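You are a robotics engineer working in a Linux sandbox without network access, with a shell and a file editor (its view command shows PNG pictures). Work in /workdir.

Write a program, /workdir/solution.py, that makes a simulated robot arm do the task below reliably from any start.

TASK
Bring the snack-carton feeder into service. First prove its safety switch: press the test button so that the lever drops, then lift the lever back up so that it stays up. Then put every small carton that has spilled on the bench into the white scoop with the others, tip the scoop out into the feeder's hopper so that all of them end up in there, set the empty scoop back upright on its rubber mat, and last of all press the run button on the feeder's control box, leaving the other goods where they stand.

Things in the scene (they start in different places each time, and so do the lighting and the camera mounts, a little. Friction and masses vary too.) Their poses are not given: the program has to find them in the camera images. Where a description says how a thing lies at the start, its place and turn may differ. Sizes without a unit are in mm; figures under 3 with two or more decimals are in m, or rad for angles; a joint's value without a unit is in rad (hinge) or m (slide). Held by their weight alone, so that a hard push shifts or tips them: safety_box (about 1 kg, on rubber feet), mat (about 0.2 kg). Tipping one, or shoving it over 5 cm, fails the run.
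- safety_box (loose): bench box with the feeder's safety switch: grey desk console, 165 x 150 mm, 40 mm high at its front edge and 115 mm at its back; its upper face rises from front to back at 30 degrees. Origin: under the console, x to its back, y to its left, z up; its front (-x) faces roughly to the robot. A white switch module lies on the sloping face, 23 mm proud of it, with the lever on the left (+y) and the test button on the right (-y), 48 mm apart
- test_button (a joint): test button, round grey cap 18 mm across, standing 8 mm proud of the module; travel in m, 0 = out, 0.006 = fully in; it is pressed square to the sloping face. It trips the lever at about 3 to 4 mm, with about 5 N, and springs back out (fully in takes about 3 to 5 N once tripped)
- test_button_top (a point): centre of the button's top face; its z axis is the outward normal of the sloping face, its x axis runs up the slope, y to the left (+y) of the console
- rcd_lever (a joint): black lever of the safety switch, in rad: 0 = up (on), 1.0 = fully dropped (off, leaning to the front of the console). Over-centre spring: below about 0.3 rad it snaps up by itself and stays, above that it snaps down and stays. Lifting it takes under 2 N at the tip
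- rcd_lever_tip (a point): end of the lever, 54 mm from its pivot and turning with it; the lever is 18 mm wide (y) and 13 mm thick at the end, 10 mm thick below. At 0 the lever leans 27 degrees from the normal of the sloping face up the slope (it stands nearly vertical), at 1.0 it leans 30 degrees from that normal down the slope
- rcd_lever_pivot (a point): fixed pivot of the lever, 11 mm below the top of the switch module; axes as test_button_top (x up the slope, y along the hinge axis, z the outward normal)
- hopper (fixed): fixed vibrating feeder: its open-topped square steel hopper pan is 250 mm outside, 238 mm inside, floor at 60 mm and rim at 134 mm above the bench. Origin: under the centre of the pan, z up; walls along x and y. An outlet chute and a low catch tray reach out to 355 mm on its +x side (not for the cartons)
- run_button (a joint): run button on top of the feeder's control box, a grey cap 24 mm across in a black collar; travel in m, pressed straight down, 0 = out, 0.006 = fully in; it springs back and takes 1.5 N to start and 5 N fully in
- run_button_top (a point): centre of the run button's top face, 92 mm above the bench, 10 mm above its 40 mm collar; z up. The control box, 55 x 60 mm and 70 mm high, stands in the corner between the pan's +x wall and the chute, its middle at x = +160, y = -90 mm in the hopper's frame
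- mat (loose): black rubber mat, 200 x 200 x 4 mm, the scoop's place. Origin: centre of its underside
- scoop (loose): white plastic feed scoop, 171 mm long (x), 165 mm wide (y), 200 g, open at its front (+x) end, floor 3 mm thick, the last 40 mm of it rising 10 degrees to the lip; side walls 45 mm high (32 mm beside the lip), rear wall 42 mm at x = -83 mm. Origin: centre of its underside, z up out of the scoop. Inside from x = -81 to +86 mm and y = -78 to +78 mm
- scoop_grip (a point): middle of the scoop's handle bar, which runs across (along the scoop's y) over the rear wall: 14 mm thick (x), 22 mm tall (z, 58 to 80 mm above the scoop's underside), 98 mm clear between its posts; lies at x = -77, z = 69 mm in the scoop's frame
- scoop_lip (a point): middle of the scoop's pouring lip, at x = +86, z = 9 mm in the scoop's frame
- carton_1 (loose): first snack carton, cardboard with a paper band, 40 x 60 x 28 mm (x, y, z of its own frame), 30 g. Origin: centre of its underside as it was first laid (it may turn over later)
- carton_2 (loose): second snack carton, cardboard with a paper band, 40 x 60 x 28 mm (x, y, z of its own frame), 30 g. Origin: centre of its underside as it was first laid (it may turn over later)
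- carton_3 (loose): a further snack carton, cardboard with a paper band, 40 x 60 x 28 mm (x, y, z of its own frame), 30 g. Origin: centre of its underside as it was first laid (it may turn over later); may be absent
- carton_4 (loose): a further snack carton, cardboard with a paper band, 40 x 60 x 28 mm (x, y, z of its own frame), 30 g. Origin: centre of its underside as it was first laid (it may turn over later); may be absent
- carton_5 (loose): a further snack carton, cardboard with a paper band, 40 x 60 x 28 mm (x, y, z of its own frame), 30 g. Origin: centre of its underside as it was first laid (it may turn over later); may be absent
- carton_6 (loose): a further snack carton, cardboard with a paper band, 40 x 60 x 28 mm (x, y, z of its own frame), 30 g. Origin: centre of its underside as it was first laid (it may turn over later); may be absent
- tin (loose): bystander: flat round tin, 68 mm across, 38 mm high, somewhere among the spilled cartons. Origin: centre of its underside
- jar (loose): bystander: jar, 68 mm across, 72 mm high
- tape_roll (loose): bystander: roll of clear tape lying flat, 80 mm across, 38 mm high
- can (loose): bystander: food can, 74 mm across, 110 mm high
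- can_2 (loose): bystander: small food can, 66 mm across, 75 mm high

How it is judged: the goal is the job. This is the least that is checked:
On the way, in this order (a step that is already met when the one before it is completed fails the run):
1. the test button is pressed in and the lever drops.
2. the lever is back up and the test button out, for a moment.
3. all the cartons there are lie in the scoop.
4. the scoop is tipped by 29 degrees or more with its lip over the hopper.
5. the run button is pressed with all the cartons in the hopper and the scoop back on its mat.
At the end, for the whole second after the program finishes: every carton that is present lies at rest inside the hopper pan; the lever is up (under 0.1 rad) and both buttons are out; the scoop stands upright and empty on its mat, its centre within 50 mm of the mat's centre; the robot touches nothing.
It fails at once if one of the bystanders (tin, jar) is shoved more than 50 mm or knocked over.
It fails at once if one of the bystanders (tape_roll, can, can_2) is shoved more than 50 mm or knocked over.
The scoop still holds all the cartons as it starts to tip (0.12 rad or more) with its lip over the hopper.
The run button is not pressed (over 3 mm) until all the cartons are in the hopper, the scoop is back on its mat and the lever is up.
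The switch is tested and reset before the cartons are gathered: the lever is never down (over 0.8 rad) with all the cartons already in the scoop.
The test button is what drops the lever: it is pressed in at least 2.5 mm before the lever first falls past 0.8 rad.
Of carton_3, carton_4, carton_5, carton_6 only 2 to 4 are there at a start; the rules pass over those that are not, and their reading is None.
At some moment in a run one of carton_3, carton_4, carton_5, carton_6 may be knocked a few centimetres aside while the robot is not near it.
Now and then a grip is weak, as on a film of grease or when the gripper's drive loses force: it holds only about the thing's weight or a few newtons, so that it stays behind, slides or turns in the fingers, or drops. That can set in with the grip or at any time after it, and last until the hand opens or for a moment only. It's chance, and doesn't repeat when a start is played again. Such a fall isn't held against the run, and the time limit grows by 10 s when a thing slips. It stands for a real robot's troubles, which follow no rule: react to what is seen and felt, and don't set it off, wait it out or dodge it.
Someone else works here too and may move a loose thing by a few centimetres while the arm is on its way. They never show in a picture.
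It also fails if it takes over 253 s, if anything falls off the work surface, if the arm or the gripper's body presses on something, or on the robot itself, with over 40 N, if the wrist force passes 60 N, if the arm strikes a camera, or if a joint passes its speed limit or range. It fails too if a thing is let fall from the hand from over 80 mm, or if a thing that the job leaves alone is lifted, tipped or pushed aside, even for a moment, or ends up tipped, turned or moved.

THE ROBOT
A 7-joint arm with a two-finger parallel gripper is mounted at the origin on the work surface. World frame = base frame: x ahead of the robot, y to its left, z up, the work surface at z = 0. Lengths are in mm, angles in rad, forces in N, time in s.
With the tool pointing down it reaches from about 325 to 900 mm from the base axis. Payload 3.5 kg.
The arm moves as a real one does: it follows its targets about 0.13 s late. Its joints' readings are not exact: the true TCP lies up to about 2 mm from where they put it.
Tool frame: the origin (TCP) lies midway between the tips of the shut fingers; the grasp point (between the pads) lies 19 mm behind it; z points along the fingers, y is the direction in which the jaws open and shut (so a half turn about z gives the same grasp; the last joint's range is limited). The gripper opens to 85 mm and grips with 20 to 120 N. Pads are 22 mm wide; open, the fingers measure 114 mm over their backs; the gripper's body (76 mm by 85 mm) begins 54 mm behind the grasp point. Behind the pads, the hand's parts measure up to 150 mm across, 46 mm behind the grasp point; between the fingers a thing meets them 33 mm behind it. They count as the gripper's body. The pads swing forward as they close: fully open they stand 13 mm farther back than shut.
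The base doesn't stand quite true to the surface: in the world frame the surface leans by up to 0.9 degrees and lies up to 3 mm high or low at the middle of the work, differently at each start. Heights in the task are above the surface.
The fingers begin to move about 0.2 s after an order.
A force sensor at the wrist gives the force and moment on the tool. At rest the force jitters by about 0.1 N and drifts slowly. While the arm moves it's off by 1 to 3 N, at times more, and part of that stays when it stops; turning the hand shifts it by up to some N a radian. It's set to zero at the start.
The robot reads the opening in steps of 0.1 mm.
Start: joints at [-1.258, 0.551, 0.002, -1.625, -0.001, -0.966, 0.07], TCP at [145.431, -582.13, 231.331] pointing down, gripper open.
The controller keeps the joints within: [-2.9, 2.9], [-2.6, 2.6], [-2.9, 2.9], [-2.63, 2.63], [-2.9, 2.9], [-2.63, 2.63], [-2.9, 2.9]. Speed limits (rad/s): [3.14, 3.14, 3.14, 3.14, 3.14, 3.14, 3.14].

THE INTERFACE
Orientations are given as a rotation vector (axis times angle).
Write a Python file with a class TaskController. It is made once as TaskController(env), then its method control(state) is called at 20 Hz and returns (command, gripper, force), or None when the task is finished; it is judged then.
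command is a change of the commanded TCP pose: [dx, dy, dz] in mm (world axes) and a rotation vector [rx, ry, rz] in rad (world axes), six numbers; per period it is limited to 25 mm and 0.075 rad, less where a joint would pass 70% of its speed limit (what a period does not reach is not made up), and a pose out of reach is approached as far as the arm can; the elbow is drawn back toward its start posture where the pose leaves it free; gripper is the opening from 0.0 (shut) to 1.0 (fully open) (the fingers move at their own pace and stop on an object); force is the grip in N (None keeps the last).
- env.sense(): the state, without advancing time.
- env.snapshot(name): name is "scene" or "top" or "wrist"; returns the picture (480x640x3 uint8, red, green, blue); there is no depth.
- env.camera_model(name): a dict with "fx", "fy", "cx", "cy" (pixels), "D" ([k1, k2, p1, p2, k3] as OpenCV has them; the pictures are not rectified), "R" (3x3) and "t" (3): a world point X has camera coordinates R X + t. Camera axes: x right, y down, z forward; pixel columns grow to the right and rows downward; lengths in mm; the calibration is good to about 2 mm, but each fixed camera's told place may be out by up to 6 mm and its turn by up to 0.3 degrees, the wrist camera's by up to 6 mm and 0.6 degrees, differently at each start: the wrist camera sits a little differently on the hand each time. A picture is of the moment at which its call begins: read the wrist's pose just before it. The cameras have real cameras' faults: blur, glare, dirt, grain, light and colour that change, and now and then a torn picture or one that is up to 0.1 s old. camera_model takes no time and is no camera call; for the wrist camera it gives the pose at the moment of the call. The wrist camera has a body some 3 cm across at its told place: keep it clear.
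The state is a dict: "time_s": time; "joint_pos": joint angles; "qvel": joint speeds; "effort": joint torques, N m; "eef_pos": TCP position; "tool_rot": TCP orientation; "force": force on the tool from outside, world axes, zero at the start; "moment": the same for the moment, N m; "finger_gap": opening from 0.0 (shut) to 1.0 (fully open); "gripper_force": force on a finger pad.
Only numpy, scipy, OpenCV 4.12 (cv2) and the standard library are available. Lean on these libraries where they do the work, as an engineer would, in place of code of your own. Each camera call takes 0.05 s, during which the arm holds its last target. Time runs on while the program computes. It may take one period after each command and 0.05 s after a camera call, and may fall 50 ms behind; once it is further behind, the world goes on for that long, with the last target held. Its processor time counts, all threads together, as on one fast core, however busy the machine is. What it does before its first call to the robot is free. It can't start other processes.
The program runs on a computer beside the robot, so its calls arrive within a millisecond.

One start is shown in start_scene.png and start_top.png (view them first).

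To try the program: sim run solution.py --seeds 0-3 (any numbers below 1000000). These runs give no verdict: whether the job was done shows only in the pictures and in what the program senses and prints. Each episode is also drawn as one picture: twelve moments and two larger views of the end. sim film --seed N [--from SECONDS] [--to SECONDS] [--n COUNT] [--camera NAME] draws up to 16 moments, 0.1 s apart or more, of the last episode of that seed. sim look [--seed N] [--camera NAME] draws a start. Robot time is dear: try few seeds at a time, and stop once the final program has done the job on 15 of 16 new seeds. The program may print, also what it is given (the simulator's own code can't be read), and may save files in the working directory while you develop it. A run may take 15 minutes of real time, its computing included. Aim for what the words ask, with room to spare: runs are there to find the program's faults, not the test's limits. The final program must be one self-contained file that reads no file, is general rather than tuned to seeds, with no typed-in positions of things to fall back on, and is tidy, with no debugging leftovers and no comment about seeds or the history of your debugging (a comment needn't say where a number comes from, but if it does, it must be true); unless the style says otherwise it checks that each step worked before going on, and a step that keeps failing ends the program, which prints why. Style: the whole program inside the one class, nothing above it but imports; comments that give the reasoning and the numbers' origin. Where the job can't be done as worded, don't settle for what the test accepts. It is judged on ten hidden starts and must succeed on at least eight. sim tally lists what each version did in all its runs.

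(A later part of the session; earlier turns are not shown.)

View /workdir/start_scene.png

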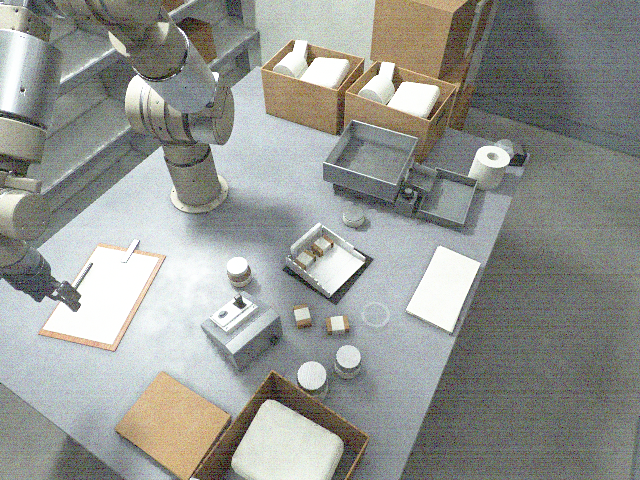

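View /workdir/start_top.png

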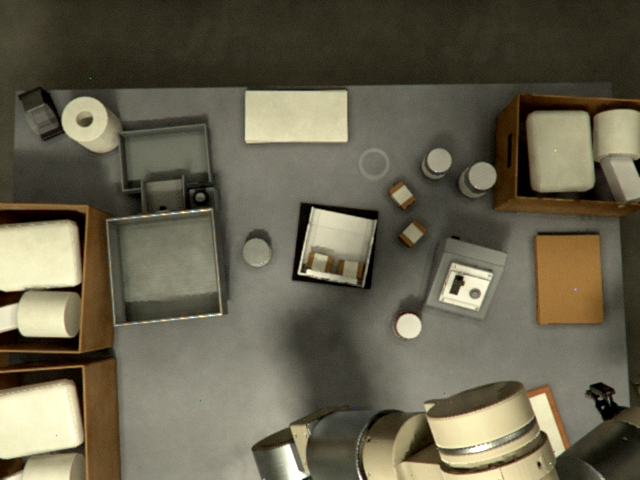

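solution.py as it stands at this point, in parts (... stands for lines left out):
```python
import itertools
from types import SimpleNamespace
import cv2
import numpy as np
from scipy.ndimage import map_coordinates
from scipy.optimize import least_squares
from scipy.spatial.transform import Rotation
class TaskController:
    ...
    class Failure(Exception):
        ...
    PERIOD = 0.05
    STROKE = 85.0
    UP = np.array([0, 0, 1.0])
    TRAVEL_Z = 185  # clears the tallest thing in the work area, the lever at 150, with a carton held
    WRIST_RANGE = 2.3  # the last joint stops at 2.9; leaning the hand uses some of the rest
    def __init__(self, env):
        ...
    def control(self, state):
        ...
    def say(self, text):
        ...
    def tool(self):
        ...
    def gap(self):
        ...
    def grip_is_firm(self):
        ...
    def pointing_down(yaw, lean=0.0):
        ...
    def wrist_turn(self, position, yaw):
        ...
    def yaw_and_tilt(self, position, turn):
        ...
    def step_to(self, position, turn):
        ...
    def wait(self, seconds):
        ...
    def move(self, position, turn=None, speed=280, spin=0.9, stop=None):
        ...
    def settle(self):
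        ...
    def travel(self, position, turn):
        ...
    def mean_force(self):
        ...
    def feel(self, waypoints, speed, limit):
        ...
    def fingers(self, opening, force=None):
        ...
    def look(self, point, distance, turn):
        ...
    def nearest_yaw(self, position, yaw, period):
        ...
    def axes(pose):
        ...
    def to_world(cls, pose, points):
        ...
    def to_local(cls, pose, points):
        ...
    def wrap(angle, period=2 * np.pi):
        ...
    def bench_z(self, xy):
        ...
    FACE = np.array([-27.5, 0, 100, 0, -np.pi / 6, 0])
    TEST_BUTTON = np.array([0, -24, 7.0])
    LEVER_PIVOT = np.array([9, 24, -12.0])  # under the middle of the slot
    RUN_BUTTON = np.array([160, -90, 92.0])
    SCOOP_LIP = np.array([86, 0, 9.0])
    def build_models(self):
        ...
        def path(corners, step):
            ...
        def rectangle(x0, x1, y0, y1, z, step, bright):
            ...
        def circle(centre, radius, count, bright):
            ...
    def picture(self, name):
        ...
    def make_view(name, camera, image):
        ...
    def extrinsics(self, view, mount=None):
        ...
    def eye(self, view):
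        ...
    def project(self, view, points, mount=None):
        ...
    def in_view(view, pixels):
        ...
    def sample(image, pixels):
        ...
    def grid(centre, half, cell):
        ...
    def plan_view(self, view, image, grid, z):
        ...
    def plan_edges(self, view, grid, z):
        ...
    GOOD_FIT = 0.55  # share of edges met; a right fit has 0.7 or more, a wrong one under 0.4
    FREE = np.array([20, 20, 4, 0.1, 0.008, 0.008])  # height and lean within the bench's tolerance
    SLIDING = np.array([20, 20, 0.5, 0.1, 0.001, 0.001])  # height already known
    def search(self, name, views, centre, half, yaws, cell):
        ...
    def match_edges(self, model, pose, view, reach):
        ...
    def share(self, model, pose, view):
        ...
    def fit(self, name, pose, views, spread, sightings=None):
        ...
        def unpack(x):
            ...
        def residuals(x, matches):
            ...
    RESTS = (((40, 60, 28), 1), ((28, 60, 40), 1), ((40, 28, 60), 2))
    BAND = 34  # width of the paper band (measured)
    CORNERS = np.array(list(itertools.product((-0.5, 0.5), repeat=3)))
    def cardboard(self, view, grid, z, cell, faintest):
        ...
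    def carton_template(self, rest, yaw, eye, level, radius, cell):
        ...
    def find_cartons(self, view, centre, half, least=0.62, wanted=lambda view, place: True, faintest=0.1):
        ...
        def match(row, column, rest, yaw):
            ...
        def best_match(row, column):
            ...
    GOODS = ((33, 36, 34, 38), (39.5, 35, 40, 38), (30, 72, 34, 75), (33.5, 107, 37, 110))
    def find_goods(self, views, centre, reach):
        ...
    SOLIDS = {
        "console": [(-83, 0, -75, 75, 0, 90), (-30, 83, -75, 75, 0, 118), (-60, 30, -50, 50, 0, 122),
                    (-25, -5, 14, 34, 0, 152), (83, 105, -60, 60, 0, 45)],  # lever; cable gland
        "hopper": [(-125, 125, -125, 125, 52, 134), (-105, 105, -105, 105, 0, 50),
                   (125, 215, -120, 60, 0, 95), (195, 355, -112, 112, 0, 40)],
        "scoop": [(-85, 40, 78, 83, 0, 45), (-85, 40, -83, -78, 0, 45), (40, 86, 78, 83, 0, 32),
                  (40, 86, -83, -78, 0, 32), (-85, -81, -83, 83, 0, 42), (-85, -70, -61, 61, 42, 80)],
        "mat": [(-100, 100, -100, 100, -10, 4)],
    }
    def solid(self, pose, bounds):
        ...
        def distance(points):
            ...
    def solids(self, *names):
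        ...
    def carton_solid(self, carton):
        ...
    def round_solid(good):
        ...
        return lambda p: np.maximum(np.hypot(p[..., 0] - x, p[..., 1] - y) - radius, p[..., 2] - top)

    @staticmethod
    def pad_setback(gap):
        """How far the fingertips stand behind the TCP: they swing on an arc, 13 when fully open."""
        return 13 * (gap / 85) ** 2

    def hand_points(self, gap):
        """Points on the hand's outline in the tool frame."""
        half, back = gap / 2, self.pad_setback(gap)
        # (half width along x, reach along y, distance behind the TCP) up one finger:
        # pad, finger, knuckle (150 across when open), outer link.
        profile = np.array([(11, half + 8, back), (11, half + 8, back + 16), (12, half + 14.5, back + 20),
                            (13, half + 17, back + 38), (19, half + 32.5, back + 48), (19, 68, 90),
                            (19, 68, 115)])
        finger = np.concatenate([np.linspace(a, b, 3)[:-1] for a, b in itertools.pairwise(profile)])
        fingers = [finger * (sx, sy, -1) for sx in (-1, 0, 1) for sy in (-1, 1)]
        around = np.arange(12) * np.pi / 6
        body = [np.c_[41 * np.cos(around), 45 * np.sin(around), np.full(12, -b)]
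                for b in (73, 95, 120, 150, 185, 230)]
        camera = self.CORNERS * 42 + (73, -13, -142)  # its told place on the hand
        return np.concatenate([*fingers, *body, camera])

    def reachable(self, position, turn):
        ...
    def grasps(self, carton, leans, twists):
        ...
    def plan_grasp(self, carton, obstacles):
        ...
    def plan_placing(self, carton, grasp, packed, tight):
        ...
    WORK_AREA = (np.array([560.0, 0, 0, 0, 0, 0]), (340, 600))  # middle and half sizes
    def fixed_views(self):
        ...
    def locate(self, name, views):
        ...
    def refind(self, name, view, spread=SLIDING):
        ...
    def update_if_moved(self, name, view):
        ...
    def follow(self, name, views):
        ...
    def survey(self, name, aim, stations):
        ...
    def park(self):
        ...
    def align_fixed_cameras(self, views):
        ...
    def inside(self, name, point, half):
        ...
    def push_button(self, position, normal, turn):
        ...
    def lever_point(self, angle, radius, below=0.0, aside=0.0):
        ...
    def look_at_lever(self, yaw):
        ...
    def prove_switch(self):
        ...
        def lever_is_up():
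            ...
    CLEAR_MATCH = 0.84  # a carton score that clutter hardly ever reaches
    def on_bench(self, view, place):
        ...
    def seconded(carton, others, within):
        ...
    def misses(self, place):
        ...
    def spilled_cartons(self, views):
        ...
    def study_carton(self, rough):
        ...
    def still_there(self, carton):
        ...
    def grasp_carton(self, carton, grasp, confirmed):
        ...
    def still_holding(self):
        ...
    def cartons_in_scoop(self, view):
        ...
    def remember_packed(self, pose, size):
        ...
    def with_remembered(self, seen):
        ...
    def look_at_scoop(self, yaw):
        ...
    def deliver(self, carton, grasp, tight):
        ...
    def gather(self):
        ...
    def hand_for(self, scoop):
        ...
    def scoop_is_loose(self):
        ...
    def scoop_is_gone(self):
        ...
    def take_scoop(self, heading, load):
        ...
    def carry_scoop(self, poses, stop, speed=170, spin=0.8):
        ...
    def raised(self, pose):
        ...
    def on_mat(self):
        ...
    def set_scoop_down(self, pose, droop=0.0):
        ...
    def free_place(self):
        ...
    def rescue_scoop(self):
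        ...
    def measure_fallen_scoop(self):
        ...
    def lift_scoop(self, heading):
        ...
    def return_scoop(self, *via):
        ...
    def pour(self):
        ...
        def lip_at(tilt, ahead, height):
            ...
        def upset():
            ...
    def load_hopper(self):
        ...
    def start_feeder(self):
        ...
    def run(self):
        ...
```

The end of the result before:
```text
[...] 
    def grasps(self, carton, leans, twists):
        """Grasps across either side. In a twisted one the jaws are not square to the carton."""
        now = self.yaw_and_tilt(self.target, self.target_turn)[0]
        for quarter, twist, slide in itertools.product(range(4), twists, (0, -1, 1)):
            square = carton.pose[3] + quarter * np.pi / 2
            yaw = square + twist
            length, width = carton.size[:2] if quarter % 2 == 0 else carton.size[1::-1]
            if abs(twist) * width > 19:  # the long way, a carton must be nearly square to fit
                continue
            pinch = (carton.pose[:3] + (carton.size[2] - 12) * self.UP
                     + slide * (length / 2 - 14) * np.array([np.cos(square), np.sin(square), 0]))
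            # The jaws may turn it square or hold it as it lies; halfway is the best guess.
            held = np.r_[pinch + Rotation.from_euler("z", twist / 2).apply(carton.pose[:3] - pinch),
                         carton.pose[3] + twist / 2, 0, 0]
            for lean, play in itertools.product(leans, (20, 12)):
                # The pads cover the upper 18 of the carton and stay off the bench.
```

```bash
cd /workdir && awk 'length>112{print FILENAME":"FNR": "$0}' src/*.py; sed -n 1,140p src/0head.py; grep -n "def hand_points" -A32 src/*.py
```

```text
src/1motion.py:111:             if np.linalg.norm(self.target - position) < 6 and (self.target_turn * turn.inv()).magnitude() < 0.04:
src/4plan.py:127:                                                 [s * (side - g) for s in (-1, 1) for g in (6, 10, 16, 30)] + [0],
import itertools
from types import SimpleNamespace

import cv2
import numpy as np
from scipy.ndimage import map_coordinates
from scipy.optimize import least_squares
from scipy.spatial.transform import Rotation


class TaskController:
    """Tests the safety switch, gathers the cartons, pours them and starts the feeder.

    The job is a generator that yields one command per period. The fixed cameras
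    give rough places; the wrist camera, whose mount is calibrated on the way,
    measures each thing again just before it is touched.

    Units are mm, rad, N and s. A thing's pose is (x, y, z, yaw, pitch, roll).
    Sizes are from the task description unless marked "measured" (in camera
    pictures, during development).
    """

    class Failure(Exception):
        """A step that keeps failing; it ends the program."""

src/4plan.py:40:    def hand_points(self, gap):
src/4plan.py-41-        """Points on the hand's outline in the tool frame."""
src/4plan.py-42-        half, back = gap / 2, self.pad_setback(gap)
src/4plan.py-43-        # (half width along x, reach along y, distance behind the TCP) up one finger:
src/4plan.py-44-        # pad, finger, knuckle (150 across when open), outer link.
src/4plan.py-45-        profile = np.array([(11, half + 8, back), (11, half + 8, back + 16), (12, half + 14.5, back + 20),
src/4plan.py-46-                            (13, half + 17, back + 38), (19, half + 32.5, back + 48), (19, 68, 90),
src/4plan.py-47-                            (19, 68, 115)])
src/4plan.py-48-        finger = np.concatenate([np.linspace(a, b, 3)[:-1] for a, b in itertools.pairwise(profile)])
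src/4plan.py-49-        fingers = [finger * (sx, sy, -1) for sx in (-1, 0, 1) for sy in (-1, 1)]
src/4plan.py-50-        around = np.arange(12) * np.pi / 6
src/4plan.py-51-        body = [np.c_[41 * np.cos(around), 45 * np.sin(around), np.full(12, -b)]
src/4plan.py-52-                for b in (73, 95, 120, 150, 185, 230)]
src/4plan.py-53-        camera = self.CORNERS * 42 + (73, -13, -142)  # its told place on the hand
src/4plan.py-54-        return np.concatenate([*fingers, *body, camera])
src/4plan.py-55-
src/4plan.py-56-    def reachable(self, position, turn):
src/4plan.py-57-        """Whether the elbow and the last joint have range to spare for a tool pose.
src/4plan.py-58-
src/4plan.py-59-        Lengths fitted to joint readings: shoulder 344 high, upper arm 526, forearm
src/4plan.py-60-        392, wrist to TCP 338. The elbow allows 266 to 918 from shoulder to wrist.
src/4plan.py-61-        """
src/4plan.py-62-        wrist = position - turn.apply([0, 0, 338]) - 344 * self.UP
src/4plan.py-63-        span = np.linalg.norm(wrist)
src/4plan.py-64-        yaw, *tilt = self.yaw_and_tilt(position, turn)
src/4plan.py-65-        upright = -self.wrist_turn(position, yaw)
src/4plan.py-66-        if not 320 < span < 895 or abs(upright) > self.WRIST_RANGE:
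src/4plan.py-67-            return False
src/4plan.py-68-        # A marked lean turns the last joint further; this overstates it by 0.1 to 0.25 (measured).
src/4plan.py-69-        pitch = np.arccos(wrist[2] / span) + np.arccos((392 ** 2 + span ** 2 - 526 ** 2) / (784 * span))
src/4plan.py-70-        forearm = Rotation.from_euler("ZY", [np.arctan2(wrist[1], wrist[0]), pitch])
src/4plan.py-71-        x, y, _ = turn.inv().apply(forearm.apply(self.UP))
src/4plan.py-72-        return np.linalg.norm(tilt) < 0.35 or abs(upright + self.wrap(np.arctan2(-y, x) - upright)) < 2.9
```

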